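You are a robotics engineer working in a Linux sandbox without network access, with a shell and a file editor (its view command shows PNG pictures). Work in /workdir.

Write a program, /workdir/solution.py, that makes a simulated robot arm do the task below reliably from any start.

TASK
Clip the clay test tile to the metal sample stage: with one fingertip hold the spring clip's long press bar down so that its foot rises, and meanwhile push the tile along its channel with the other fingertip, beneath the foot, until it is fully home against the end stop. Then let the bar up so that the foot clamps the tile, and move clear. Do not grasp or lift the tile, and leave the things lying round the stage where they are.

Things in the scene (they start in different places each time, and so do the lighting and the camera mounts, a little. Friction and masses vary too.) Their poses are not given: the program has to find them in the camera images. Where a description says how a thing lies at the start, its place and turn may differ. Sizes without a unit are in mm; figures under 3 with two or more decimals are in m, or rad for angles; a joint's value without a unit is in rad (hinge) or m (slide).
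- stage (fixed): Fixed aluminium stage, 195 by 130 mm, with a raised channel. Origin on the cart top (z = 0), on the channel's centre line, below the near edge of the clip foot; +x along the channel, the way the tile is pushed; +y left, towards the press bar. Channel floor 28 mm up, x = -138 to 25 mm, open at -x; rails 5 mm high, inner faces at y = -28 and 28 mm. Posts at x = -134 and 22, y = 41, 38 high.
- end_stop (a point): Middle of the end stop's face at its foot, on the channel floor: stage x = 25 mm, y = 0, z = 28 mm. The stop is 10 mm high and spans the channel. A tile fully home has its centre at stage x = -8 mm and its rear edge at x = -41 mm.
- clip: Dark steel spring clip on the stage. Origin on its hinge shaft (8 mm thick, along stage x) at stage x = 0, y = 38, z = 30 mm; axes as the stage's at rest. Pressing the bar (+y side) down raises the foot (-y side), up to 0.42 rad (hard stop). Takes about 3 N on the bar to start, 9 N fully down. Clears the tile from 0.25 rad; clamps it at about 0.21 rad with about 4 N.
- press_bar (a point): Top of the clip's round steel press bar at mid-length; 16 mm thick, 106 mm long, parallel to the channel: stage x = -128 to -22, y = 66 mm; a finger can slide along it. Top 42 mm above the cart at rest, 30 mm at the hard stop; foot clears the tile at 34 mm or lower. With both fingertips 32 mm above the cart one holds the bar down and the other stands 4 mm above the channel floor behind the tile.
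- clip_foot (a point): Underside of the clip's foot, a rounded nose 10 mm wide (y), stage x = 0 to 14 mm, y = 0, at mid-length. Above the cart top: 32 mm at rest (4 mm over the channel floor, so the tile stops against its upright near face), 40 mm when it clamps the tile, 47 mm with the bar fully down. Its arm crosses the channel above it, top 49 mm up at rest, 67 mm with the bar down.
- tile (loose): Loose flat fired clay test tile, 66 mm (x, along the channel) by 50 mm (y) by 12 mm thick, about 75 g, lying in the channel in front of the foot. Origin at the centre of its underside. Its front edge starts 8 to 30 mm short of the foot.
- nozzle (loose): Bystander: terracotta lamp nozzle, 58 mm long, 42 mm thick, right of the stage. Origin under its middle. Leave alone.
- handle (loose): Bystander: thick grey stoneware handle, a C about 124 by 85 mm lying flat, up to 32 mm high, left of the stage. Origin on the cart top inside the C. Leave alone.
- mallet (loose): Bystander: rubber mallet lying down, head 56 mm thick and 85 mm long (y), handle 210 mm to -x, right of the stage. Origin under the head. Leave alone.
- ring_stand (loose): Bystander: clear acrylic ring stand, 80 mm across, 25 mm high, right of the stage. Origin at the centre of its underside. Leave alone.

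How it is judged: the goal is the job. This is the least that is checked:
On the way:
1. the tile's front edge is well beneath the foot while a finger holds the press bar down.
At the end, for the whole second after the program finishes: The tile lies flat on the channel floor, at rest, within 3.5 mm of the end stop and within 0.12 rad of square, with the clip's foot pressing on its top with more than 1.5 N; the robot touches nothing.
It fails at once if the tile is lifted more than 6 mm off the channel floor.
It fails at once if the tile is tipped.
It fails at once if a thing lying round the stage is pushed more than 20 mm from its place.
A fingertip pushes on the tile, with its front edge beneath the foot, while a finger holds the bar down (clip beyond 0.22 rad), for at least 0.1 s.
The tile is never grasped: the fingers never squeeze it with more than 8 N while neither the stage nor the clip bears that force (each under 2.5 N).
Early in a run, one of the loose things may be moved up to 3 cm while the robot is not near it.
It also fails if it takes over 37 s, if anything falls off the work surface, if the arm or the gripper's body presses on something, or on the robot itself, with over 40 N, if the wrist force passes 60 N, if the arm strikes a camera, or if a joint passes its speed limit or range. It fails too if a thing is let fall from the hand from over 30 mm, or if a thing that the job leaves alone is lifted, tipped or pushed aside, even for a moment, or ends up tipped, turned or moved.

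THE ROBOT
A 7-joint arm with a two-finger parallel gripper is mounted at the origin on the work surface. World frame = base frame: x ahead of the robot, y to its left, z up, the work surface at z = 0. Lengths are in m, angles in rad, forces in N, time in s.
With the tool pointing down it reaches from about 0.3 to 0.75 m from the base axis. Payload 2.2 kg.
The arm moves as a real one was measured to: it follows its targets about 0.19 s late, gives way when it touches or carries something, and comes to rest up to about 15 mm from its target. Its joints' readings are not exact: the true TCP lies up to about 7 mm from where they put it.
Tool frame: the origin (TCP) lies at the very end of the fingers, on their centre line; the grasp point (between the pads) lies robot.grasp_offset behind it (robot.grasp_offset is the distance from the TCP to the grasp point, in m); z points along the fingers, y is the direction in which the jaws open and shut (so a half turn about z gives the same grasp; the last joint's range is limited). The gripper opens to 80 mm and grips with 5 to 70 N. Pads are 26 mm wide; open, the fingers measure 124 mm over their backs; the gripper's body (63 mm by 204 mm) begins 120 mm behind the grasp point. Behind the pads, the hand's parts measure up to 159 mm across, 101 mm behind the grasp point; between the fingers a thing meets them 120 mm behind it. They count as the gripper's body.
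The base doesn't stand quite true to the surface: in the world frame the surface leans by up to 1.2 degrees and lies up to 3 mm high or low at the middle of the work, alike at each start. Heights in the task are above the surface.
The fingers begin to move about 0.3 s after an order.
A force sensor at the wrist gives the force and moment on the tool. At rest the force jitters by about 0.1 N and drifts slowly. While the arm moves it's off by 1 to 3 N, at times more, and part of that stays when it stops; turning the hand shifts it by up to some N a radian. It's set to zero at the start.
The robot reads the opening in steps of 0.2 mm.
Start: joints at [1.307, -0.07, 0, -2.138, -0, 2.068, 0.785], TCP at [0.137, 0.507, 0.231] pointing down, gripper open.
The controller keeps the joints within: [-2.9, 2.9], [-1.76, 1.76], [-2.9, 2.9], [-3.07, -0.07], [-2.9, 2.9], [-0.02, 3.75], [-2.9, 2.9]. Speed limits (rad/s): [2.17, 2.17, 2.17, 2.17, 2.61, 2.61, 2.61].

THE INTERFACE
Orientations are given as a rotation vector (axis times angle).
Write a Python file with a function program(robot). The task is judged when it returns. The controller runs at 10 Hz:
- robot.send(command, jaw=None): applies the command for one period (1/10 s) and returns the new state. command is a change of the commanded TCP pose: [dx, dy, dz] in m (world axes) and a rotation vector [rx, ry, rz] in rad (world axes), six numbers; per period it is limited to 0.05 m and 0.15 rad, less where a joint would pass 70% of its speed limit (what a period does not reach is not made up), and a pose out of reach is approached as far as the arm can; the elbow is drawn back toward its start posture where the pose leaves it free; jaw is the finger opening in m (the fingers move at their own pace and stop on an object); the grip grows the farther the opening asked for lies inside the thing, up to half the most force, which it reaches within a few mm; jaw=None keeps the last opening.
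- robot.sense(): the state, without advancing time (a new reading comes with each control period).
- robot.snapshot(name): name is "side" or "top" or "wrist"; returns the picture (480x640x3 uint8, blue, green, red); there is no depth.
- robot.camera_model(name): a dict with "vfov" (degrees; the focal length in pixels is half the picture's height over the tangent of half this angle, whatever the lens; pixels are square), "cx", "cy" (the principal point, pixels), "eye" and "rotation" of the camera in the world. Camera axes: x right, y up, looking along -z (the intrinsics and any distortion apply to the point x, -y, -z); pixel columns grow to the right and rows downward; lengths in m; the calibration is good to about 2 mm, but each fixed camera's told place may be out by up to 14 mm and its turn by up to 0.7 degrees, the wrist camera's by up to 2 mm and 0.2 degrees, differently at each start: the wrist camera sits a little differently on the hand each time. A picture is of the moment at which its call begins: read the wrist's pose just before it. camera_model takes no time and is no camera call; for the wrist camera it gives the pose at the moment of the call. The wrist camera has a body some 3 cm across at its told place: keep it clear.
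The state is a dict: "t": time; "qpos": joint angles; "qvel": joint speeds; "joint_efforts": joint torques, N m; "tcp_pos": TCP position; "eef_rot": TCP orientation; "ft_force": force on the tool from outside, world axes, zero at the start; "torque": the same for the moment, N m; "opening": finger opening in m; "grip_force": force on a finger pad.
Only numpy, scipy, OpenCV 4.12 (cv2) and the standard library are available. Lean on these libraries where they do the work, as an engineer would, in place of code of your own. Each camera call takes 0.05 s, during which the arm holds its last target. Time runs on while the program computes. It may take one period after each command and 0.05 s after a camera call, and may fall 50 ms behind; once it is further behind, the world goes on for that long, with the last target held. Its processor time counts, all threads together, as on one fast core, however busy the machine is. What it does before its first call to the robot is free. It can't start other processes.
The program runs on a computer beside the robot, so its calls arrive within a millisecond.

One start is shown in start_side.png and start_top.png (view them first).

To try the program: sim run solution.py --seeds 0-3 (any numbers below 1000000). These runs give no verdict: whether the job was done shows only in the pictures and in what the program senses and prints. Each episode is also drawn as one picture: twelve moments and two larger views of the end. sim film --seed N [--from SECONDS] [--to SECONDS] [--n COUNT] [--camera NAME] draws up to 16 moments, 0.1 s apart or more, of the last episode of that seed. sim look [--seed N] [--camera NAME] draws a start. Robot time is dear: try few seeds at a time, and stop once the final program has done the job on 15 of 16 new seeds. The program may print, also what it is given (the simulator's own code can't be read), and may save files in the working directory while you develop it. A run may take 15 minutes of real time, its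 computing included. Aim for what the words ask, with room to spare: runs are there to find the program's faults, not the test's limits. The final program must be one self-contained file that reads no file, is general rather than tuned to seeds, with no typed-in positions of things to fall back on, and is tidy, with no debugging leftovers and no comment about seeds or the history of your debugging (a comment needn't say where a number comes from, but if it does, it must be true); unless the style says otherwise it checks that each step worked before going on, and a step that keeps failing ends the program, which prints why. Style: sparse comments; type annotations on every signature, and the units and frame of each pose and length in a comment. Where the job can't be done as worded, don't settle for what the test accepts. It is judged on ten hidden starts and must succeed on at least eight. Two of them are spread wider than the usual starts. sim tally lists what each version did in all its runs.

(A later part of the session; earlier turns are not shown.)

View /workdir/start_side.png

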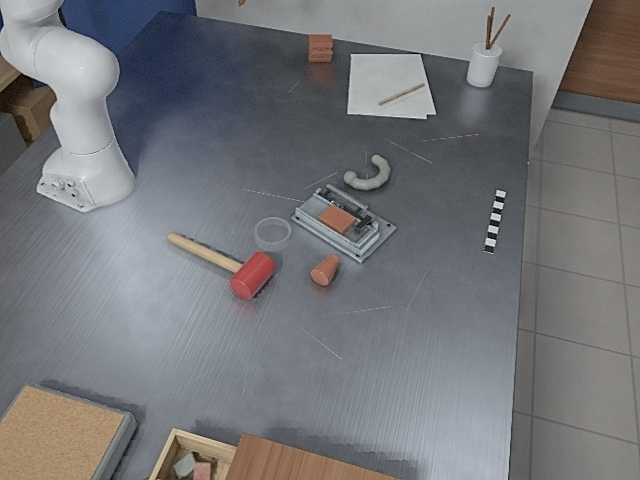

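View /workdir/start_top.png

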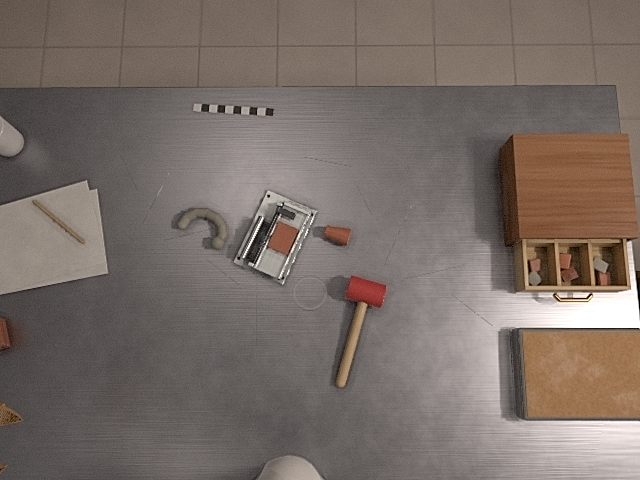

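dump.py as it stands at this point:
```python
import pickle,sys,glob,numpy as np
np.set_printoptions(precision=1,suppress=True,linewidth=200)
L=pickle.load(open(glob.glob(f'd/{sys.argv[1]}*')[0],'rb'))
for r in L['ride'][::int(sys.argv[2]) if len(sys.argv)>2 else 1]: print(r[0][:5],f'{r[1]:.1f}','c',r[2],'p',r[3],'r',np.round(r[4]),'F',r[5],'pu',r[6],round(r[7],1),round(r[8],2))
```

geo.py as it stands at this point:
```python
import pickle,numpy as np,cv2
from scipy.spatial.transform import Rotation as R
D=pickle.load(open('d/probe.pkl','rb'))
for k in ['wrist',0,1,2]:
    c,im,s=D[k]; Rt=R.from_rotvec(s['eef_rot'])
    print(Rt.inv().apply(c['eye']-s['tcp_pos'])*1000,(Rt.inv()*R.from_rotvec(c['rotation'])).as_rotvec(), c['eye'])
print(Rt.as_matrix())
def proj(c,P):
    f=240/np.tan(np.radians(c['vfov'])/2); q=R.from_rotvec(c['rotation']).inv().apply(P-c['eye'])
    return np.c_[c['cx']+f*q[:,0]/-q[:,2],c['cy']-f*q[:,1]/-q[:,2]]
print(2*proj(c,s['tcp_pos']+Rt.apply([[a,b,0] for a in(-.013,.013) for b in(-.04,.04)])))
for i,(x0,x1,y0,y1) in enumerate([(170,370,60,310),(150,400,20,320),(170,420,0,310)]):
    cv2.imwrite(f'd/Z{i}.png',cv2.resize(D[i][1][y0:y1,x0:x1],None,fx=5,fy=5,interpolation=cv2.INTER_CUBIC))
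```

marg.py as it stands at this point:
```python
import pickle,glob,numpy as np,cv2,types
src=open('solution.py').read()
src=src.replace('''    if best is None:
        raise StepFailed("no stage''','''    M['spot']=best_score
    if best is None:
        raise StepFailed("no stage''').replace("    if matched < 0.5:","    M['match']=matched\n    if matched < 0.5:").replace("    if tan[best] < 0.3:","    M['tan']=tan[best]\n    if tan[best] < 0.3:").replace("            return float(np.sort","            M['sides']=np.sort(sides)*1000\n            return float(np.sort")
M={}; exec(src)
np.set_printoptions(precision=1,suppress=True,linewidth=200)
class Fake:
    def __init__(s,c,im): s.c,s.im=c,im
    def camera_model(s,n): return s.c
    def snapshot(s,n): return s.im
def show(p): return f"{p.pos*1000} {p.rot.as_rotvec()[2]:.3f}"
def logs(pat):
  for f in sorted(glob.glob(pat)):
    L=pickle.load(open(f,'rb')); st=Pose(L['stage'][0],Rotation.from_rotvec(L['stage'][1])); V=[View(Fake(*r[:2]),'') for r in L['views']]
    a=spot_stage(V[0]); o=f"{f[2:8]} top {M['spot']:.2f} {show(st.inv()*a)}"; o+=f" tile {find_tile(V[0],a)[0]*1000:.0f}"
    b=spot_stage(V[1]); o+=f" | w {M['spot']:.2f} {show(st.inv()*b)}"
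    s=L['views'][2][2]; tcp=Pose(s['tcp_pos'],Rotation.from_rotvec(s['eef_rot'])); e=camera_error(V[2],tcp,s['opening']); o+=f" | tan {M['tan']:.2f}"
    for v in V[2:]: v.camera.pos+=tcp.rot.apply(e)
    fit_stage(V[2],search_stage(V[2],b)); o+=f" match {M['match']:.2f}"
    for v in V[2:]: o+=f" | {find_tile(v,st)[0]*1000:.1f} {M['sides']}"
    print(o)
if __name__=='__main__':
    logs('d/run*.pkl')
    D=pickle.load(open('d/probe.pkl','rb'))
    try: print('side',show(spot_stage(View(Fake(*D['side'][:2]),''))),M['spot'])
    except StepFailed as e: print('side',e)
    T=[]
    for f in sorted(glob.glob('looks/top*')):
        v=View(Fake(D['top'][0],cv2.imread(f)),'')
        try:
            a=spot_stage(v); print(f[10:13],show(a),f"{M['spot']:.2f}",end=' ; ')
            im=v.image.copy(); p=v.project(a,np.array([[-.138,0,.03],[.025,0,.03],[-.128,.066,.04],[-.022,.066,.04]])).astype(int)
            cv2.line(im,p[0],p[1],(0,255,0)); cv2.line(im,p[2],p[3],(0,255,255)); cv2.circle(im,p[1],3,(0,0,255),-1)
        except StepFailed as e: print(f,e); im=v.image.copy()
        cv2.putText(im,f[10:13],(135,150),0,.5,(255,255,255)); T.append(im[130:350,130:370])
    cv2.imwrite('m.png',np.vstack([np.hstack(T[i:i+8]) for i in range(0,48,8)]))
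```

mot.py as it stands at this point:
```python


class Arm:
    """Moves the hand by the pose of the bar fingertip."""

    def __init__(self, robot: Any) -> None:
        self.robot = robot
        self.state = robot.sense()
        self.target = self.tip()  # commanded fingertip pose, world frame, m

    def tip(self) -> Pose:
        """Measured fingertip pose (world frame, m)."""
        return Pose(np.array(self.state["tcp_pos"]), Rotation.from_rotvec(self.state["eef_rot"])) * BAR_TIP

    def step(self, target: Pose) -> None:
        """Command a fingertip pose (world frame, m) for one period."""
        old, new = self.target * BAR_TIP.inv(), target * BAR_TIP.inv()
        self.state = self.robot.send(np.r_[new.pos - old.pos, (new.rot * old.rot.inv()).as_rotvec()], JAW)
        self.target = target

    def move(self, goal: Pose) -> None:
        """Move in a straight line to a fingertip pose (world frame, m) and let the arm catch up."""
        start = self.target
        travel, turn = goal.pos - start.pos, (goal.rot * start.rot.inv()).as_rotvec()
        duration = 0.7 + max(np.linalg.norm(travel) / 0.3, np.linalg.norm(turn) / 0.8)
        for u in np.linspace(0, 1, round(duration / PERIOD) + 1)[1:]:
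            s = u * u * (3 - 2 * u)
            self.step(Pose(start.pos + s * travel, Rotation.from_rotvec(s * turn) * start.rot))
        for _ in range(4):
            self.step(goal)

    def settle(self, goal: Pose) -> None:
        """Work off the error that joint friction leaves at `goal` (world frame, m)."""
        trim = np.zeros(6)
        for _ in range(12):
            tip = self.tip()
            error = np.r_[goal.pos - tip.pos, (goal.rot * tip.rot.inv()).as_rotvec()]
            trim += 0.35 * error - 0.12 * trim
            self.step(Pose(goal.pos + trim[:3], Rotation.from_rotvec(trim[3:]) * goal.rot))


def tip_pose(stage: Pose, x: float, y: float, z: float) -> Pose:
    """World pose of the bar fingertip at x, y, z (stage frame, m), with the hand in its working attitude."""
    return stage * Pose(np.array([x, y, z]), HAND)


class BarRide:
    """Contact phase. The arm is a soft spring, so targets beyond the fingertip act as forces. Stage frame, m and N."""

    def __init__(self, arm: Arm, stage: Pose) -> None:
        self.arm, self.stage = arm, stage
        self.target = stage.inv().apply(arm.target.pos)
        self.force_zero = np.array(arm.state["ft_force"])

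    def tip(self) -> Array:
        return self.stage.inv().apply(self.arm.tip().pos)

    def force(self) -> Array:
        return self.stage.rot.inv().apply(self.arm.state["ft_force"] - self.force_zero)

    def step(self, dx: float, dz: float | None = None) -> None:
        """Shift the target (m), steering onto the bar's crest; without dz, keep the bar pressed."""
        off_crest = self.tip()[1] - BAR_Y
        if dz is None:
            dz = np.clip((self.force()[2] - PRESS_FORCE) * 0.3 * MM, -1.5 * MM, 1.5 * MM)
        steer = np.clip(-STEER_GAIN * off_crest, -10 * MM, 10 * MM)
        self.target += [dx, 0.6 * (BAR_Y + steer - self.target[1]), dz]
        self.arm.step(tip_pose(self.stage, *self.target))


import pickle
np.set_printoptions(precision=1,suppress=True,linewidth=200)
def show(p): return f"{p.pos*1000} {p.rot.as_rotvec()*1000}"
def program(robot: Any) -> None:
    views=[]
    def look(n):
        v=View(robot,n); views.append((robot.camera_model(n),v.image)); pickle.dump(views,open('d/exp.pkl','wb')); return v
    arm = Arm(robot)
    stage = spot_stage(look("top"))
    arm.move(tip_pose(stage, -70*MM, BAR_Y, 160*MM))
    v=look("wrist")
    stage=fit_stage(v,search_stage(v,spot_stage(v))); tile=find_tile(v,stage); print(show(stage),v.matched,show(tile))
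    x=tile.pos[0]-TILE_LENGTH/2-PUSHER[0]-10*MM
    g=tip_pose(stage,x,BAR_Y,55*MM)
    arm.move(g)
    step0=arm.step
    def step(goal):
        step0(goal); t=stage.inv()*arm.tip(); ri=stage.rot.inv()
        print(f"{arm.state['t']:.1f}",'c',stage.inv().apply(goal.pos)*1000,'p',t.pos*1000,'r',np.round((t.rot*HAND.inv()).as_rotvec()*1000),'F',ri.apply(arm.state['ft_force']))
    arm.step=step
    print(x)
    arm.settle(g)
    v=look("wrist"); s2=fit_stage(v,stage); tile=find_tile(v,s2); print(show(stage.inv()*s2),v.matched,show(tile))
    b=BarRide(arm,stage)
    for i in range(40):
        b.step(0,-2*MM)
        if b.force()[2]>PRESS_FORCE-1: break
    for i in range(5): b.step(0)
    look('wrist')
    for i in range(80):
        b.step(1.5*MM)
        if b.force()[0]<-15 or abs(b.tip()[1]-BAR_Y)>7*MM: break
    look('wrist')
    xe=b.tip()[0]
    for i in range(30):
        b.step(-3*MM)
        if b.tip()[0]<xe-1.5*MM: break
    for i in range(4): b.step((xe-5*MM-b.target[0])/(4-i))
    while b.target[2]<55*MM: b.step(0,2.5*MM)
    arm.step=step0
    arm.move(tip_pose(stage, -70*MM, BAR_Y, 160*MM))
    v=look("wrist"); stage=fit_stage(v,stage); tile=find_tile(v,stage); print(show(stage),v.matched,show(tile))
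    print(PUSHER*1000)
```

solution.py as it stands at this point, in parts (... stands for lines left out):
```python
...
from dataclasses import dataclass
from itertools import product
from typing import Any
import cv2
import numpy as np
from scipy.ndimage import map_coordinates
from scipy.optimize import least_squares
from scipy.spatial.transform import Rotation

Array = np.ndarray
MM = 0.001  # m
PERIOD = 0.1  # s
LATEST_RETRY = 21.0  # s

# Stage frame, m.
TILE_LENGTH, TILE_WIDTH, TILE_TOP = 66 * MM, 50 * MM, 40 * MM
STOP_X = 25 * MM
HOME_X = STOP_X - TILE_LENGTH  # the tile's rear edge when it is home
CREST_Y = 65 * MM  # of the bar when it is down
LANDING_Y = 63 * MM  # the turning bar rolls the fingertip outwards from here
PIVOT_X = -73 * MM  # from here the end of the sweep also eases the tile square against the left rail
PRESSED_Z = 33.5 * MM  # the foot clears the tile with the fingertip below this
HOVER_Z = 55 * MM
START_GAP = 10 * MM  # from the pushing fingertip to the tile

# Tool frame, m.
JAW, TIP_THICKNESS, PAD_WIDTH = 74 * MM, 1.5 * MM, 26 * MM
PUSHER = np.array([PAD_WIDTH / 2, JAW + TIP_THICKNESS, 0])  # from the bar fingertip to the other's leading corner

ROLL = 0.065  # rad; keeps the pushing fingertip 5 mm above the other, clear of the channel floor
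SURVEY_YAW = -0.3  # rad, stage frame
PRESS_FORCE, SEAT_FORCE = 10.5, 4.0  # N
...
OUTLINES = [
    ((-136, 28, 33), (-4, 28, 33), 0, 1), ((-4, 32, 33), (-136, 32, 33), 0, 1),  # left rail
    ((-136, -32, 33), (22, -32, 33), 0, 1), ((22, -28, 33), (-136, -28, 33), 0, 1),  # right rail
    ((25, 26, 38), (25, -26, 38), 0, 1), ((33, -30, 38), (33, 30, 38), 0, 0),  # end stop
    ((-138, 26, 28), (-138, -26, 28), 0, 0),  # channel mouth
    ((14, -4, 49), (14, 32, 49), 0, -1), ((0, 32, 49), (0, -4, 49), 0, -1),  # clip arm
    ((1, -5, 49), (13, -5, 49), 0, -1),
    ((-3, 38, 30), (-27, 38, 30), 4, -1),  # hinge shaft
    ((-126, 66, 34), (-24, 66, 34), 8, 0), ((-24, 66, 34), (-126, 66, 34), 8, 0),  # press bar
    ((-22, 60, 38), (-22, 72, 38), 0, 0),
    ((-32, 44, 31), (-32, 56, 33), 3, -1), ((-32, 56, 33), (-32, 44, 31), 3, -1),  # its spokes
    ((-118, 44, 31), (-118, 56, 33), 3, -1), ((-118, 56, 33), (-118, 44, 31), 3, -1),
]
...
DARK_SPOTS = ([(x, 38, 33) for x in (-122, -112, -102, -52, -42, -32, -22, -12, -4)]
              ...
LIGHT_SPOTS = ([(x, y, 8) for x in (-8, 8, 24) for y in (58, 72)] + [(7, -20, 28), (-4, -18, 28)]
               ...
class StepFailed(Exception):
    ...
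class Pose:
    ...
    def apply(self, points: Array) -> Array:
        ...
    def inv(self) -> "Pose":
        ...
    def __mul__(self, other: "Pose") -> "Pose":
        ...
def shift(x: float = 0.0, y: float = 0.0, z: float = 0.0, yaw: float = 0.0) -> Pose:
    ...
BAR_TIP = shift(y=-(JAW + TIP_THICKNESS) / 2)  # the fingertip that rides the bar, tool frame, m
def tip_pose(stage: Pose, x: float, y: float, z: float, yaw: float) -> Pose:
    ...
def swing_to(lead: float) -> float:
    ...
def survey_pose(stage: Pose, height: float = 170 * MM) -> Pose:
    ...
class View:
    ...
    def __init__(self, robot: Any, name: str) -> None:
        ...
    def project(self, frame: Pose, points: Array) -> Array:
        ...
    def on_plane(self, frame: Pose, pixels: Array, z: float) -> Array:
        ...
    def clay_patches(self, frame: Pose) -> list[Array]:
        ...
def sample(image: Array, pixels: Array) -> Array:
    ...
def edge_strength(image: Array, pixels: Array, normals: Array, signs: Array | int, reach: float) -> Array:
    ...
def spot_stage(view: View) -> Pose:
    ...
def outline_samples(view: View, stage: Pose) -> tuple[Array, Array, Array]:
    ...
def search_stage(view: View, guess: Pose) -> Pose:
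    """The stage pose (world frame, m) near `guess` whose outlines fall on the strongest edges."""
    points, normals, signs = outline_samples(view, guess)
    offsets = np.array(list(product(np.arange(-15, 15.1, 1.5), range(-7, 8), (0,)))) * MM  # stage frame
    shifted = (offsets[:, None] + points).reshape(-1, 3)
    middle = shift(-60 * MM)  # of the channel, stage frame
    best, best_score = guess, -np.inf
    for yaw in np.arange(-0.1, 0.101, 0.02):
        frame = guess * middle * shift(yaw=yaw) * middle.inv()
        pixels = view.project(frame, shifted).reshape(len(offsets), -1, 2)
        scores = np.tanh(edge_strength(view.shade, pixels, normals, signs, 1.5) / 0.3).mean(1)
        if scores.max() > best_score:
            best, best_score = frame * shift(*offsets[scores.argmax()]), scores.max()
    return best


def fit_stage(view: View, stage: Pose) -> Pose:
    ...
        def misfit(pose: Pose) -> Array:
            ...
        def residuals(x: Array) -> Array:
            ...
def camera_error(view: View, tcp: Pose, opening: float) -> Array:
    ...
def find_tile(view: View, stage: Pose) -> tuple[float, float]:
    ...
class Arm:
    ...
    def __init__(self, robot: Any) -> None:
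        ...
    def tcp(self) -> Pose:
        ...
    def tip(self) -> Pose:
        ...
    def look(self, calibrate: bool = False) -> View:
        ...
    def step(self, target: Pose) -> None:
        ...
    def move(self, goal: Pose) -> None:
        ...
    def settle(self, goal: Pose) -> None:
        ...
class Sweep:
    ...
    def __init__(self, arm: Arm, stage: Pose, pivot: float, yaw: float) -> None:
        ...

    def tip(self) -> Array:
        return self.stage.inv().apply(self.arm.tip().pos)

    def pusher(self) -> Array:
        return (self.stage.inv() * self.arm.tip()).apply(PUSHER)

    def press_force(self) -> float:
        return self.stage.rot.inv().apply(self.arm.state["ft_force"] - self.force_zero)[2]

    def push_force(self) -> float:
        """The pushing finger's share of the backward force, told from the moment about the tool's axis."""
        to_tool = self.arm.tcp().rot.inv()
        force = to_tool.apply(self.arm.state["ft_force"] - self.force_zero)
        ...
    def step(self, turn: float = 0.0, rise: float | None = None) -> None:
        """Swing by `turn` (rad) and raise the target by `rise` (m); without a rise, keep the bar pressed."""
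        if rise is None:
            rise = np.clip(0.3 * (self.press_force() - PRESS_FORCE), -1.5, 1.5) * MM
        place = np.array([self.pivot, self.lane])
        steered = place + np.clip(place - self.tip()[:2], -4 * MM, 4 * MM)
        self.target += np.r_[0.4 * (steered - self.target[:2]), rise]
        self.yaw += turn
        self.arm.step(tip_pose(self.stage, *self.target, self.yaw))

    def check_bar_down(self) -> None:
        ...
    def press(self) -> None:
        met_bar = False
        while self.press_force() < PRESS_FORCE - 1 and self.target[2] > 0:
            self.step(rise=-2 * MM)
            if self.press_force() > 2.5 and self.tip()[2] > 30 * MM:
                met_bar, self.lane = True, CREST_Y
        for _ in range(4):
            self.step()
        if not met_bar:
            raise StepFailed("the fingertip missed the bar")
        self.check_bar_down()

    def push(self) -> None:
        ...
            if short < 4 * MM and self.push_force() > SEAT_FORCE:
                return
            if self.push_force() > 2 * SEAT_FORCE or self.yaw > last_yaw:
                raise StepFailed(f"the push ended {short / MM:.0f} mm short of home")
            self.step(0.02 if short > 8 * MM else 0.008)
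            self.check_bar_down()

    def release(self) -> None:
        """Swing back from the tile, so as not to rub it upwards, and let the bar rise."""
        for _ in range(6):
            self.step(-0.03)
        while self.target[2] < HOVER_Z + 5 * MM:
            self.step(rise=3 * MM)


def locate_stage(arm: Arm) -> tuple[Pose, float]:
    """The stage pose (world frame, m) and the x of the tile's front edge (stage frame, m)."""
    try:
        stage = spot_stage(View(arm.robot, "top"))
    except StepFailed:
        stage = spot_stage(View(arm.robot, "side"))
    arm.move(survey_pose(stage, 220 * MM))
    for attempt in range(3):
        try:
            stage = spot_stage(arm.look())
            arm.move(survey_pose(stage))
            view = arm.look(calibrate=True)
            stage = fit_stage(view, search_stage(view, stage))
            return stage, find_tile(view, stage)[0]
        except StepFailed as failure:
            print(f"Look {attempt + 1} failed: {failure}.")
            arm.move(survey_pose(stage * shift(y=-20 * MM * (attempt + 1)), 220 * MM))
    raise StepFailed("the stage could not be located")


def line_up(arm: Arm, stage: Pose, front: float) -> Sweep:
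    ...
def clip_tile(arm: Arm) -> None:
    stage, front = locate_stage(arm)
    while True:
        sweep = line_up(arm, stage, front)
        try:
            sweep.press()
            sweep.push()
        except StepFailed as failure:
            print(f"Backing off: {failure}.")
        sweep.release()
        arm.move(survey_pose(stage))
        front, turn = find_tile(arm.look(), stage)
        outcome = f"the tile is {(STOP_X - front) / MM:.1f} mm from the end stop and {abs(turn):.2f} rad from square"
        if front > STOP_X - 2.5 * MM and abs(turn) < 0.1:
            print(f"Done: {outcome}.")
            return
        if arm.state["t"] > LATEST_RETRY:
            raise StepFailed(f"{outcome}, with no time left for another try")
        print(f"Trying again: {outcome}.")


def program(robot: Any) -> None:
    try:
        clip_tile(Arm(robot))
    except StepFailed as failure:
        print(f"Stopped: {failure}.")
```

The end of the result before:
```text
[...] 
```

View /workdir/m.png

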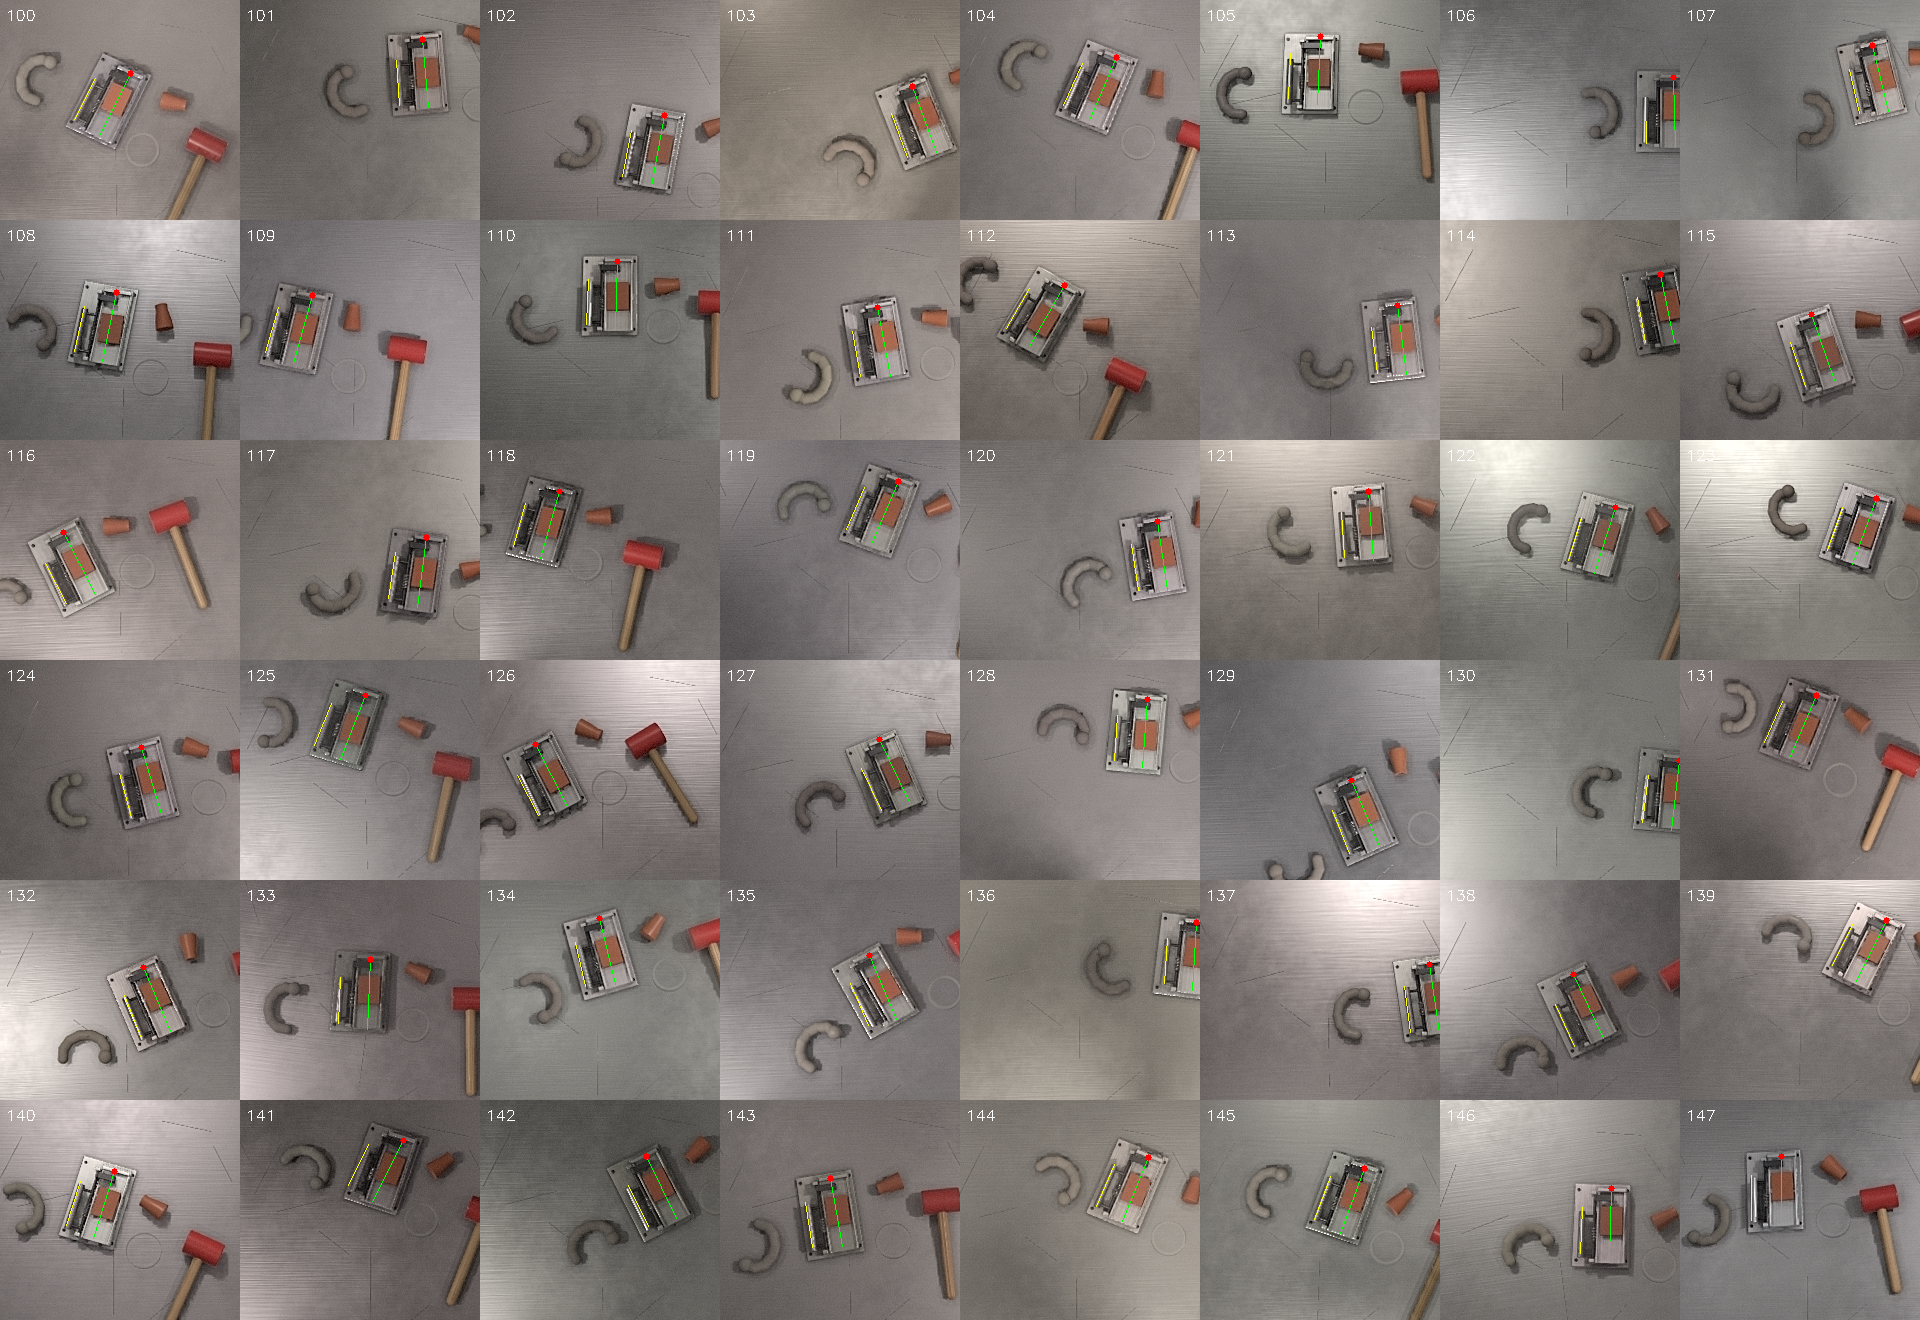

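```bash
cd /workdir; cat > col.py <<'E'
from marg import *
D=pickle.load(open('d/probe.pkl','rb')); Rr=[]
for f in sorted(glob.glob('looks/top*')):
    v=View(Fake(D['top'][0],cv2.imread(f)),''); a=spot_stage(v)
    def c(x,y,z):
        p=v.project(a,np.array([[x,y,z]]))[0].astype(int); b,g,r=v.image[p[1]-2:p[1]+3,p[0]-2:p[0]+3].reshape(-1,3).mean(0); return b,g,r
    b,g,r=c(-.052,0,.04); b2,g2,r2=c(-.122,0,.028)
    Rr.append((int(f[10:13]),r,r/g,g/b,(r-g)/(g-b),r2/g2,g2/b2))
Rr=np.array(Rr); np.set_printoptions(precision=2,suppress=True)
print(Rr.min(0),Rr.max(0)); print(Rr[np.argsort(Rr[:,2])[:5]]); print(Rr[np.argsort(Rr[:,3])[:3]]); print(Rr[np.argsort(Rr[:,4])[:3]])
E
python3 col.py
sed -i 's/np.arange(-0.1, 0.101, 0.02)/np.arange(-0.16, 0.161, 0.02)/' solution.py; cat solution.py log.py > dev.py; sim run dev.py --seeds 127,137,126
```

```text
[100.   102.     1.44   1.19   2.31   1.     0.99] [147.   185.24   1.75   1.4    3.17   1.1    1.07]
[[122.   124.4    1.44   1.19   2.78   1.03   1.05]
 [139.   163.48   1.49   1.26   2.41   1.08   1.03]
 [121.   143.36   1.51   1.25   2.54   1.06   1.04]
 [115.   124.68   1.55   1.24   2.81   1.06   1.02]
 [105.   121.96   1.55   1.29   2.46   1.02   1.04]]
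[[122.   124.4    1.44   1.19   2.78   1.03   1.05]
 [127.   117.28   1.56   1.21   3.17   1.03   1.06]
 [115.   124.68   1.55   1.24   2.81   1.06   1.02]]
[[129.   165.44   1.58   1.34   2.31   1.03   1.01]
 [132.   138.28   1.62   1.35   2.37   1.07   1.03]
 [139.   163.48   1.49   1.26   2.41   1.08   1.03]]
seed 127: ran (19.83 s, 0.18 s of it while the program computed)
  peaks (forces smoothed over 0.04 s; joint_speed as a share of its limit): {'wrist_N': 17.25, 'joint_speed': 0.24}
  printed:
    Done: the tile is -0.3 mm from the end stop and 0.01 rad from square.
    log run010_0.30165
    stage [603.5 -34.6  -0. ] [  5.3 -10.  397.5] cam [1.4 0.7 0.4]
    press    t 7.5-10.2 x -70.8>-73.2 y [62.4,66.0] z [29.2,54.4] pusher x -96.5>-98.5 z [33.4,59.2] push med -0.1 max 0.4 q7 0.89
    push     t 10.3-14.8 x -73.2>-73.1 y [66.0,66.9] z [29.2,30.2] pusher x -98.5>-42.0 z [33.4,35.0] push med 0.7 max 4.0 q7 0.89
    release  t 14.9-17.0 x -73.3>-69.6 y [61.0,66.0] z [29.2,48.2] pusher x -41.8>-47.5 z [34.3,54.1] push med -0.0 max 4.4 q7 0.17
seed 137: ran (19.93 s, 0.18 s of it while the program computed)
  peaks (forces smoothed over 0.04 s; joint_speed as a share of its limit): {'wrist_N': 16.29, 'joint_speed': 0.3}
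  printed:
    Done: the tile is -0.4 mm from the end stop and 0.01 rad from square.
    log run008_0.28362
    stage [ 566.4 -169.1    0.4] [ -8.   -7.3 110.7] cam [-0.7 -0.2 -0.2]
    press    t 7.7-10.4 x -70.8>-73.1 y [62.6,66.1] z [29.0,54.4] pusher x -93.6>-95.6 z [33.3,59.2] push med 0.1 max 0.4 q7 0.95
    push     t 10.5-14.9 x -73.1>-73.3 y [65.5,66.4] z [29.0,30.1] pusher x -95.6>-41.8 z [33.3,34.9] push med 0.6 max 4.4 q7 0.95
    release  t 15.0-17.1 x -73.5>-69.6 y [61.0,65.5] z [28.9,48.3] pusher x -41.7>-47.0 z [34.0,54.2] push med -0.0 max 4.9 q7 0.25
seed 126: ran (19.63 s, 0.18 s of it while the program computed)
  peaks (forces smoothed over 0.04 s; joint_speed as a share of its limit): {'wrist_N': 15.86, 'joint_speed': 0.19}
  printed:
    Done: the tile is -0.4 mm from the end stop and 0.02 rad from square.
    log run009_0.30763
    stage [573.  215.9   1.9] [  3.5  -9.5 467. ] cam [1.6 1.  0.4]
    press    t 6.9-9.6 x -71.2>-73.9 y [62.2,65.1] z [29.3,54.1] pusher x -101.3>-103.7 z [34.1,58.9] push med 0.1 max 0.6 q7 1.36
    push     t 9.7-14.5 x -73.9>-73.8 y [64.4,65.4] z [29.3,30.4] pusher x -103.7>-42.2 z [34.1,35.1] push med 0.6 max 5.0 q7 1.36
    release  t 14.6-16.8 x -74.0>-68.5 y [56.6,64.5] z [28.9,50.5] pusher x -42.0>-45.7 z [34.1,56.4] push med 0.3 max 5.3 q7 0.57
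seed 126 drawn, picture: /workdir/pics/film_15_126.png
seed 127 drawn, picture: /workdir/pics/film_15_127.png
seed 137 drawn, picture: /workdir/pics/film_15_137.png
3 run
```

```bash
cd /workdir; python3 dump.py run009 | tail -26; python3 - <<'E'
import marg
marg.logs('d/run00[89]*'); marg.logs('d/run010*')
E
```

```text
push 14.3 c [-73.   65.5  10.7] p [-73.3  64.4  30. ] r [  0.  -2. -37.] F [-2.4 -0.3 10.5] pu [-42.6  -5.5  35. ] 2.7 0.28
push 14.4 c [-72.9  65.6  10.8] p [-73.6  64.4  30. ] r [  0.  -1. -39.] F [-2.5  0.1 10.7] pu [-42.4  -5.4  35. ] 3.5 0.29
push 14.5 c [-72.7  65.6  10.8] p [-73.8  64.4  30. ] r [  0.  -1. -42.] F [-3.  -0.  10.8] pu [-42.2  -5.2  35. ] 5.0 0.3
relea 14.6 c [-72.5  65.6  10.9] p [-74.   64.4  30. ] r [ 0. -1. -7.] F [-3.3  0.4 11.2] pu [-42.   -5.   34.9] 5.3 0.27
relea 14.7 c [-72.3  65.6  11.1] p [-74.   64.4  30. ] r [ 0. -1. 23.] F [-3.1  0.4 11.1] pu [-42.   -5.   34.9] 5.0 0.24
relea 14.8 c [-72.2  65.6  11.3] p [-73.6  64.5  30. ] r [ 0. -1. 45.] F [-2.8  0.2 11.1] pu [-42.3  -5.2  35. ] 3.6 0.21
relea 14.9 c [-72.3  65.5  11.5] p [-73.   64.3  30. ] r [ 0. -2. 58.] F [-1.8  0.6 10.7] pu [-42.9  -6.   35. ] 0.9 0.18
relea 15.0 c [-72.5  65.6  11.5] p [-72.4  64.   29.9] r [ 0. -3. 67.] F [-3.5  1.3 10.6] pu [-43.7  -6.9  34.9] 0.2 0.15
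relea 15.1 c [-73.   65.8  11.6] p [-71.8  63.9  29.6] r [-1. -4. 73.] F [-5.1  0.8 12.3] pu [-44.8  -7.6  34.7] 0.3 0.12
relea 15.2 c [-73.5  65.9  14.6] p [-71.6  63.8  29.2] r [-2. -4. 48.] F [-6.4  0.7 14.1] pu [-46.4  -8.4  34.3] 0.2 0.12
relea 15.3 c [-73.9  66.   17.6] p [-71.5  63.5  28.9] r [-3. -4. 34.] F [-6.8  0.7 14.7] pu [-47.3  -9.1  34.1] 0.6 0.12
relea 15.4 c [-74.1  66.2  20.6] p [-71.2  63.1  29.2] r [-3. -5. 28.] F [-5.4 -0.2 12. ] pu [-47.4  -9.6  34.5] 0.3 0.12
relea 15.5 c [-74.4  66.5  23.6] p [-70.9  61.9  29.5] r [-4. -6. 24.] F [-2.6 -0.7  8.6] pu [-47.5 -10.8  34.8] 0.4 0.12
relea 15.6 c [-74.7  67.1  26.6] p [-69.8  58.4  30.4] r [-6. -8. 17.] F [-0.6 -2.8  6.6] pu [-46.9 -14.5  35.9] 0.3 0.12
relea 15.7 c [-75.3  67.9  29.6] p [-69.5  56.6  30.6] r [-6. -9. 14.] F [ 0.4 -1.7  1.5] pu [-46.9 -16.3  36.1] 0.1 0.12
relea 15.8 c [-75.8  68.3  32.6] p [-69.4  57.1  30.6] r [-6. -9. 13.] F [-0.  -3.7  1.9] pu [-46.8 -15.9  36.1] 0.3 0.12
relea 15.9 c [-76.1  68.6  35.6] p [-69.4  57.   30.6] r [-7. -9. 12.] F [-0.1 -3.2  1.8] pu [-46.9 -16.   36.1] 0.2 0.12
relea 16.0 c [-76.3  68.8  38.6] p [-69.3  57.1  30.8] r [-7. -9. 12.] F [-0.6 -3.2  0.3] pu [-46.7 -15.9  36.4] 0.5 0.12
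relea 16.1 c [-76.5  68.9  41.6] p [-68.9  57.3  31.4] r [ -7. -10.  13.] F [-0.7 -2.5  0.1] pu [-46.4 -15.7  37. ] 0.2 0.12
relea 16.2 c [-76.7  68.9  44.6] p [-68.5  58.2  32.9] r [ -7. -12.  14.] F [ 0.3 -1.6 -0.4] pu [-45.8 -14.8  38.6] 0.1 0.12
relea 16.3 c [-76.8  68.9  47.6] p [-68.2  59.8  35.4] r [ -7. -13.  15.] F [ 0.  -0.4 -0.8] pu [-45.4 -13.1  41.1] 0.3 0.12
relea 16.4 c [-76.9  69.   50.6] p [-68.1  61.6  38.3] r [ -8. -13.  17.] F [-0.4 -0.2  0.2] pu [-45.2 -11.3  44.1] 0.3 0.12
relea 16.5 c [-76.9  68.8  53.6] p [-68.2  62.9  41.4] r [ -8. -13.  18.] F [ 0.3  0.5 -0.1] pu [-45.2 -10.   47.2] -0.2 0.12
relea 16.6 c [-77.   68.1  56.6] p [-68.3  63.2  44.5] r [ -9. -13.  18.] F [0.2 0.3 0.3] pu [-45.3  -9.6  50.3] -0.0 0.12
relea 16.7 c [-77.   67.6  59.6] p [-68.4  63.   47.5] r [ -9. -13.  18.] F [ 0.3 -0.4  0.2] pu [-45.5  -9.8  53.4] -0.1 0.12
relea 16.8 c [-77.   67.3  62.6] p [-68.5  62.9  50.5] r [-10. -13.  17.] F [0.  0.3 0.3] pu [-45.7 -10.   56.4] -0.0 0.12
run008 top 0.86 [-15.2  17.3  -0.2] -0.006 tile -20 | w 0.86 [-1.7 -0.6 -0.4] -0.006 | tan 0.76 match 0.80 | -20.0 [49.6 66.3] | -20.7 [49.7 66.7] | 25.5 [50.3 67.5]
run009 top 0.85 [-3.9  3.9 -1.8] 0.004 tile -28 | w 0.83 [-2.5  5.  -1.9] 0.004 | tan 0.78 match 0.68 | -27.2 [53.  66.7] | -27.9 [52.2 66.3] | 25.4 [50.4 67.6]
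run010 top 0.84 [18.3  7.3 -0.2] -0.083 tile -35 | w 0.83 [-0.1  4.  -0. ] -0.031 | tan 0.78 match 0.81 | -22.8 [51.6 66.6] | -23.6 [51.1 66.2] | 25.2 [49.8 67. ]
```

```bash
cd /workdir; python3 - <<'E'
s=open('solution.py').read()
i=s.index("    def release("); j=s.index("def locate_stage")
s=s[:i]+'''    def release(self) -> None:
        """Swing back from the tile, so as not to rub it upwards, and let the bar rise."""
        planted = self.pivot

        def ease() -> None:
            """Give way along the bar, or the drag would break the fingertip loose as its load falls."""
            self.pivot = np.clip(self.pivot + 0.3 * self.force()[0] * MM, planted - 10 * MM, planted)

        for turn in [-0.018] * 8 + [0.0] * 2:
            ease()
            self.step(turn)
        while self.target[2] < HOVER_Z + 5 * MM:
            ease()
            self.step(rise=3 * MM)


'''+s[j:]
s=s.replace('''    def press_force(self) -> float:
        return self.stage.rot.inv().apply(self.arm.state["ft_force"] - self.force_zero)[2]''','''    def force(self) -> Array:
        return self.stage.rot.inv().apply(self.arm.state["ft_force"] - self.force_zero)''').replace("self.press_force()","self.force()[2]")
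s=s.replace("PIVOT_X = -73","PIVOT_X = -75")
open('solution.py','w').write(s)
E
cat solution.py log.py > dev.py; sim run dev.py --seeds 126; python3 dump.py run011 | tail -30
```

```text
seed 126: ran (19.89 s, 0.14 s of it while the program computed)
  peaks (forces smoothed over 0.04 s; joint_speed as a share of its limit): {'wrist_N': 13.81, 'joint_speed': 0.22}
  printed:
    Done: the tile is -0.3 mm from the end stop and 0.00 rad from square.
    log run011_0.30763
    stage [573.  215.9   1.9] [  3.5  -9.5 467. ] cam [1.6 1.  0.4]
    press    t 6.8-9.5 x -73.2>-75.9 y [62.2,65.1] z [29.4,54.1] pusher x -101.2>-103.7 z [34.1,58.9] push med 0.1 max 0.5 q7 1.34
    push     t 9.6-14.4 x -75.9>-75.7 y [64.3,65.4] z [29.4,30.4] pusher x -103.7>-42.2 z [34.1,35.2] push med 0.6 max 5.5 q7 1.34
    release  t 14.5-17.0 x -75.9>-76.9 y [62.0,64.2] z [29.2,50.7] pusher x -42.0>-49.7 z [34.3,56.4] push med 0.2 max 5.9 q7 0.55
seed 126 drawn, picture: /workdir/pics/film_16_126.png
1 run
push 14.1 c [-75.   65.5  11.2] p [-75.1  64.5  30.1] r [  0.  -2. -35.] F [-2.4  0.2  9.8] pu [-42.8  -4.8  35. ] 1.7 0.3
push 14.2 c [-75.   65.5  11. ] p [-75.3  64.4  30.1] r [  0.  -2. -37.] F [-2.1 -0.4 10.7] pu [-42.5  -4.6  35. ] 2.4 0.31
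push 14.3 c [-74.9  65.5  11.1] p [-75.5  64.4  30. ] r [  0.  -1. -39.] F [-2.5 -0.9 10.6] pu [-42.4  -4.5  35. ] 3.8 0.32
push 14.4 c [-74.7  65.6  11.1] p [-75.7  64.3  30. ] r [  0.  -1. -42.] F [-3.  -1.2 11.1] pu [-42.2  -4.4  35. ] 5.5 0.32
relea 14.5 c [-75.3  65.6  11.3] p [-75.9  64.2  30. ] r [  0.  -1. -19.] F [-3.5 -1.1 11.3] pu [-42.   -4.4  34.9] 5.9 0.31
relea 14.6 c [-76.3  65.7  11.5] p [-75.9  64.2  30. ] r [ 0. -1. -1.] F [-3.4 -0.8 11.2] pu [-42.   -4.4  34.9] 5.7 0.29
relea 14.7 c [-77.8  65.8  11.7] p [-75.9  64.   30. ] r [-0. -1. 16.] F [-3.2 -0.1 11.3] pu [-42.1  -4.5  34.9] 5.4 0.27
relea 14.8 c [-79.5  65.8  12. ] p [-75.7  64.1  30. ] r [ 0. -1. 28.] F [-2.7 -0.  11. ] pu [-42.3  -4.7  34.9] 3.7 0.25
relea 14.9 c [-81.2  65.9  12.1] p [-75.3  64.2  30. ] r [ 0. -2. 36.] F [-2.1  0.7 10.7] pu [-42.6  -4.9  34.9] 1.5 0.23
relea 15.0 c [-82.4  65.8  12.2] p [-75.1  64.   29.9] r [ 0. -2. 42.] F [-1.5  0.1 10.4] pu [-43.2  -5.5  34.8] 0.5 0.22
relea 15.1 c [-83.4  65.9  12.2] p [-75.   63.9  29.6] r [-0. -2. 46.] F [-2.   1.1 12.2] pu [-44.2  -6.1  34.5] 0.1 0.2
relea 15.2 c [-84.2  66.   12.7] p [-74.9  63.8  29.3] r [-1. -2. 49.] F [-2.4  0.7 13.5] pu [-45.2  -6.6  34.3] 0.4 0.18
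relea 15.3 c [-85.   66.1  13.6] p [-74.9  63.8  29.2] r [-1. -3. 33.] F [-2.7  0.2 13.7] pu [-46.2  -7.1  34.3] 0.6 0.18
relea 15.4 c [-85.7  66.1  14.5] p [-75.1  63.8  29.5] r [-2. -3. 23.] F [-1.6  1.  12.6] pu [-47.1  -7.3  34.6] 0.2 0.18
relea 15.5 c [-86.4  66.1  17.5] p [-75.3  63.9  29.8] r [-2. -4. 19.] F [-1.1  0.7 11.6] pu [-47.6  -7.4  34.9] 0.1 0.18
relea 15.6 c [-86.9  66.1  20.5] p [-75.4  63.9  30.1] r [-3. -4. 17.] F [-0.7  0.6 10.1] pu [-47.8  -7.4  35.3] 0.2 0.18
relea 15.7 c [-87.3  66.1  23.5] p [-75.5  64.   30.6] r [-3. -5. 16.] F [-0.   0.8  8.3] pu [-48.   -7.4  35.8] 0.3 0.18
relea 15.8 c [-87.6  66.1  26.5] p [-75.5  64.   31.4] r [-3. -6. 16.] F [0.  0.6 7.9] pu [-48.   -7.4  36.7] 0.0 0.18
relea 15.9 c [-87.7  66.1  29.5] p [-75.4  63.9  32.7] r [-3. -8. 16.] F [-0.3  0.6  7.5] pu [-48.   -7.5  38. ] 0.2 0.18
relea 16.0 c [-87.8  66.1  32.5] p [-75.4  63.5  34.3] r [ -3. -10.  15.] F [-0.5  0.3  6. ] pu [-48.   -7.9  39.7] -0.1 0.18
relea 16.1 c [-88.   66.3  35.5] p [-75.3  63.   36. ] r [ -4. -12.  14.] F [-0.2 -0.5  5.4] pu [-48.   -8.4  41.5] 0.2 0.18
relea 16.2 c [-88.1  66.6  38.5] p [-75.6  62.3  36.8] r [ -4. -13.  13.] F [ 0.8 -0.1  2. ] pu [-48.4  -9.1  42.3] -0.1 0.18
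relea 16.3 c [-88.1  67.   41.5] p [-75.8  62.   36.7] r [ -4. -13.  12.] F [ 0.8 -0.   1.5] pu [-48.7  -9.4  42.3] -0.0 0.18
relea 16.4 c [-87.9  67.4  44.5] p [-75.6  62.2  37.2] r [ -4. -14.  13.] F [ 0.8 -0.2  0.7] pu [-48.4  -9.2  42.8] -0.3 0.18
relea 16.5 c [-87.8  67.6  47.5] p [-75.7  62.4  38. ] r [ -4. -15.  13.] F [ 0.1 -0.1 -0. ] pu [-48.4  -9.   43.6] 0.1 0.18
relea 16.6 c [-87.7  67.6  50.5] p [-76.2  62.8  39.2] r [ -5. -14.  14.] F [ 0.4 -0.   0.3] pu [-49.   -8.5  44.8] -0.2 0.18
relea 16.7 c [-87.6  67.4  53.5] p [-76.6  63.1  41.3] r [ -5. -13.  14.] F [-0.1 -0.1  0.3] pu [-49.3  -8.2  46.9] 0.1 0.18
relea 16.8 c [-87.5  67.2  56.5] p [-76.7  63.2  44.2] r [ -6. -13.  14.] F [0.6 0.2 0.3] pu [-49.4  -8.2  49.9] -0.3 0.18
relea 16.9 c [-87.4  67.   59.5] p [-76.8  62.9  47.4] r [ -6. -13.  14.] F [ 0.2 -0.3  0.5] pu [-49.6  -8.4  53.1] -0.2 0.18
relea 17.0 c [-87.3  67.1  62.5] p [-76.9  62.7  50.7] r [ -7. -13.  13.] F [-0.8  0.  -0.6] pu [-49.7  -8.7  56.4] 0.3 0.18
```

```bash
cd /workdir; python3 - <<'E'
s=open('solution.py').read()
i=s.index("    def release("); j=s.index("def locate_stage")
s=s[:i]+'''    def release(self) -> float:
        """Swing back, so as not to rub the tile upwards, and let the bar up. Returns how far the bar rose (m)."""
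        planted = self.pivot
        bottom = top = self.tip()[2]

        def ease() -> None:
            """Give way along the bar, or the drag would break the fingertip loose as its load falls."""
            self.pivot = np.clip(self.pivot + 0.3 * self.force()[0] * MM, planted - 10 * MM, planted)

        for turn in [-0.018] * 8 + [0.0] * 2:
            ease()
            self.step(turn)
        while self.target[2] < HOVER_Z + 5 * MM:
            ease()
            self.step(rise=3 * MM)
            if self.force()[2] > 3.0:
                top = self.tip()[2]
        return top - bottom


'''+s[j:]
i=s.index("        sweep.release()"); j=s.index("def program")
s=s[:i]+'''        rise = sweep.release()
        arm.move(survey_pose(stage))
        front, turn = find_tile(arm.look(), stage)
        outcome = (f"the tile is {(STOP_X - front) / MM:.1f} mm from the end stop and {abs(turn):.2f} rad from square, "
                   f"and the bar rose {rise / MM:.1f} mm")
        if front > STOP_X - 2.5 * MM and abs(turn) < 0.1 and abs(rise - CLAMP_RISE) < 4 * MM:
            print(f"Done: {outcome}.")
            return
        if arm.state["t"] > LATEST_RETRY:
            raise StepFailed(f"{outcome}; there is no time for another try")
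        print(f"Trying again: {outcome}.")


'''+s[j:]
s=s.replace("HOVER_Z = 55 * MM\n","CLAMP_RISE = 6 * MM  # of the bar until the foot rests on the tile; twice this with no tile there\nHOVER_Z = 55 * MM\n")
s=s.replace("LATEST_RETRY = 21.0","LATEST_RETRY = 22.0")
open('solution.py','w').write(s)
E
cat > inj.py <<'E'

_n=[0]; START_GAP=32*MM
_cb=Sweep.check_bar_down
def _c(self):
    global START_GAP
    _cb(self)
    if _n[0]==0 and self.pusher()[0]>-52*MM:
        _n[0]=1; START_GAP=10*MM; raise StepFailed("injected fault")
Sweep.check_bar_down=_c
E
cat solution.py inj.py log.py > exp.py; sim run exp.py --seeds 112; python3 dump.py run012 5
```

```text
seed 112: ran (32.55 s, 0.2 s of it while the program computed)
  peaks (forces smoothed over 0.04 s; joint_speed as a share of its limit): {'wrist_N': 17.26, 'joint_speed': 0.25}
  printed:
    Backing off: injected fault.
    Trying again: the tile is 5.2 mm from the end stop and 0.00 rad from square, and the bar rose 7.5 mm.
    Done: the tile is -0.5 mm from the end stop and 0.02 rad from square, and the bar rose 5.6 mm.
    log run012_0.28504
    stage [609.6 130.3   1.3] [  -6.1   -1.4 -493.5] cam [ 0.9 -0.7  0.2]
    press    t 7.7-25.5 x -82.8>-75.6 y [61.0,65.0] z [28.9,54.4] pusher x -125.3>-56.8 z [34.4,59.3] push med 0.0 max 0.5 q7 2.40
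    push     t 10.6-27.1 x -85.1>-75.2 y [58.1,65.6] z [27.2,30.6] pusher x -127.4>-42.5 z [32.9,35.3] push med 0.6 max 5.3 q7 2.40
    release  t 16.0-29.7 x -83.4>-78.9 y [58.1,69.6] z [26.8,48.6] pusher x -50.1>-52.1 z [32.6,53.5] push med 0.4 max 6.1 q7 1.42
seed 112 drawn, picture: /workdir/pics/film_17_112.png
1 run
press 7.7 c [-86.1  62.2  56.9] p [-82.8  64.7  54. ] r [2. 4. 0.] F [-0.4  0.   0.3] pu [-125.3    1.2   59. ] 0.2 -0.76
press 8.2 c [-84.3  61.7  46.9] p [-83.5  62.8  52.2] r [ 1.  9. -2.] F [-0.3  0.1  0.3] pu [-126.1   -0.6   57.5] 0.0 -0.76
press 8.7 c [-82.2  64.3  36.9] p [-85.5  61.6  43.2] r [-4. 16. -2.] F [-0.7 -0.4  2.7] pu [-128.1   -1.8   49.1] 0.0 -0.76
press 9.2 c [-81.7  67.4  26.9] p [-85.6  63.1  38.6] r [-1. 15. -1.] F [-1.  -1.   4.2] pu [-128.    -0.4   44.2] 0.3 -0.76
press 9.7 c [-81.8  66.4  16.9] p [-85.4  63.9  32.9] r [ 0. 15.  0.] F [-1.5 -1.9  7.1] pu [-127.8    0.4   38.5] -0.3 -0.76
press 10.2 c [-82.   65.9   9. ] p [-85.1  64.2  29. ] r [ 1. 15.  1.] F [-2.6 -2.5 10.8] pu [-127.5    0.6   34.5] 0.1 -0.76
push 10.7 c [-82.1  65.8   9.8] p [-85.1  64.2  28.9] r [ -0.  14. -35.] F [-2.7 -2.3 11.2] pu [-127.2    0.4   34.4] 0.1 -0.72
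push 11.2 c [-82.2  65.7  11.1] p [-85.   64.3  28.9] r [ -2.  11. -57.] F [-3.  -1.8 11.2] pu [-122.    -2.5   34.3] 0.7 -0.62
push 11.7 c [-82.4  65.5  13.2] p [-84.8  64.7  29.2] r [ -1.  10. -57.] F [-2.4 -2.2 12. ] pu [-115.    -5.5   34.4] 0.2 -0.52
push 12.2 c [-82.6  65.3  14.4] p [-84.5  64.8  29.7] r [ -1.   9. -57.] F [-2.2 -1.6 10.8] pu [-107.5   -8.    34.9] 0.5 -0.42
push 12.7 c [-82.9  65.1  13.8] p [-84.2  64.9  30.1] r [  0.   7. -57.] F [-1.9 -2.1 10. ] pu [-99.9  -9.9  35.1] 0.2 -0.32
push 13.2 c [-83.1  65.   12.6] p [-84.1  65.   30.6] r [  2.   5. -58.] F [-1.4 -0.8  8.8] pu [-92.3 -11.   35.3] 0.5 -0.22
push 13.7 c [-83.2  65.   10.8] p [-84.   65.   30.5] r [  4.   3. -58.] F [-1.4 -1.1  9.6] pu [-84.6 -11.4  35.1] 0.7 -0.12
push 14.2 c [-83.3  64.9  10.1] p [-83.9  65.2  30.4] r [  5.   2. -58.] F [-0.9 -1.  10.3] pu [-76.9 -11.   34.9] 0.6 -0.02
push 14.7 c [-83.4  64.7   9.4] p [-83.7  65.3  30.4] r [  6.   1. -58.] F [-1.  -0.9 10.6] pu [-69.1  -9.7  34.9] 0.6 0.08
push 15.2 c [-83.6  64.7   9. ] p [-83.5  65.4  30.3] r [  6.   0. -59.] F [-1.6 -0.9 10.1] pu [-61.5  -7.8  34.7] 1.0 0.18
push 15.7 c [-83.8  64.5   8.9] p [-83.4  65.5  30.2] r [  7.  -0. -59.] F [-1.1 -1.1 10.4] pu [-54.2  -5.2  34.6] 0.8 0.28
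relea 16.2 c [-85.   64.4   8.9] p [-83.4  65.7  30. ] r [ 7. -1. 19.] F [-1.1 -1.  10.8] pu [-49.7  -3.   34.4] 0.5 0.27
relea 16.7 c [-89.6  63.9  10.3] p [-82.7  66.5  29.4] r [ 7. -4. 53.] F [-3.  -3.4 13.8] pu [-53.  -4.  34.] 0.5 0.18
relea 17.2 c [-93.9  63.4  21.6] p [-83.2  66.4  30.4] r [ 4. -9. 19.] F [-1.1 -2.6  9.7] pu [-55.9  -5.   35.3] 0.2 0.18
relea 17.7 c [-95.6  63.7  36.6] p [-83.4  66.   35.8] r [  6. -14.  18.] F [-0.4 -2.5  5.7] pu [-56.2  -5.5  40.6] -0.2 0.18
relea 18.2 c [-95.7  63.1  51.6] p [-86.4  68.1  40.2] r [  6. -13.  19.] F [-0.2  0.1 -0.8] pu [-59.2  -3.4  45. ] -0.2 0.18
press 22.9 c [-77.   61.5  54.7] p [-73.5  64.1  54.4] r [-0.  2. -2.] F [-0.1 -0.3  0.2] pu [-54.8 -10.   59.3] 0.0 0.08
press 23.4 c [-75.9  62.5  44.7] p [-75.2  62.2  50.9] r [-5.  6. -1.] F [-0.5 -0.4  0.4] pu [-56.5 -11.9  56.1] 0.1 0.08
press 23.9 c [-74.   64.6  34.7] p [-76.3  61.3  40.4] r [-10.  10.  -1.] F [ 0.2 -0.2  0.4] pu [-57.5 -12.8  45.9] -0.3 0.08
press 24.4 c [-73.8  67.6  24.7] p [-76.1  61.7  36.2] r [-10.  10.  -0.] F [-1.  -1.6  4.9] pu [-57.3 -12.4  41.6] 0.0 0.08
press 24.9 c [-74.   68.2  14.7] p [-75.9  61.7  32.5] r [-9. 10. -0.] F [-0.7 -3.3  8.3] pu [-57.  -12.3  37.9] -0.0 0.08
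press 25.4 c [-74.3  68.5  10.6] p [-75.6  61.5  29.6] r [-10.  10.  -1.] F [-1.8 -4.6 11.5] pu [-56.8 -12.6  35. ] 0.0 0.08
push 25.9 c [-74.4  68.6  11.6] p [-75.6  61.3  29.7] r [ -9.  10. -54.] F [-0.9 -4.7 10.3] pu [-54.8 -12.3  35. ] 0.3 0.16
push 26.4 c [-74.6  69.   10.5] p [-75.2  60.2  29.1] r [-10.   7. -58.] F [-0.8 -4.6  9.4] pu [-47.5 -11.   34.5] 0.3 0.26
push 26.9 c [-75.2  69.    9.2] p [-74.8  58.2  27.2] r [-14.   6. -38.] F [-1.1 -5.5 10.9] pu [-42.8 -11.2  32.9] 2.6 0.3
relea 27.4 c [-76.8  69.    9.6] p [-75.3  58.1  27.3] r [-14.   8.  14.] F [-1.8 -5.2 10.5] pu [-42.4 -10.8  32.9] 5.9 0.26
relea 27.9 c [-82.1  69.   10. ] p [-74.6  59.1  26.9] r [-13.   5.  48.] F [-3.2 -8.2 13.8] pu [-45.6 -11.6  32.6] 1.1 0.17
relea 28.4 c [-85.9  69.   21.4] p [-75.   59.4  27.5] r [-13.   2.  12.] F [-0.8 -7.4 10.1] pu [-48.6 -12.3  33.3] 0.8 0.17
relea 28.9 c [-87.   69.   36.4] p [-75.   59.   32.9] r [-10.  -1.   9.] F [ 0.3 -6.9  4.6] pu [-48.8 -12.8  38.6] 0.5 0.17
relea 29.4 c [-86.5  69.   51.4] p [-77.2  64.3  39.7] r [-4. -7. 14.] F [-0.3 -0.5 -0.6] pu [-50.7  -7.4  45.1] 0.0 0.17
```

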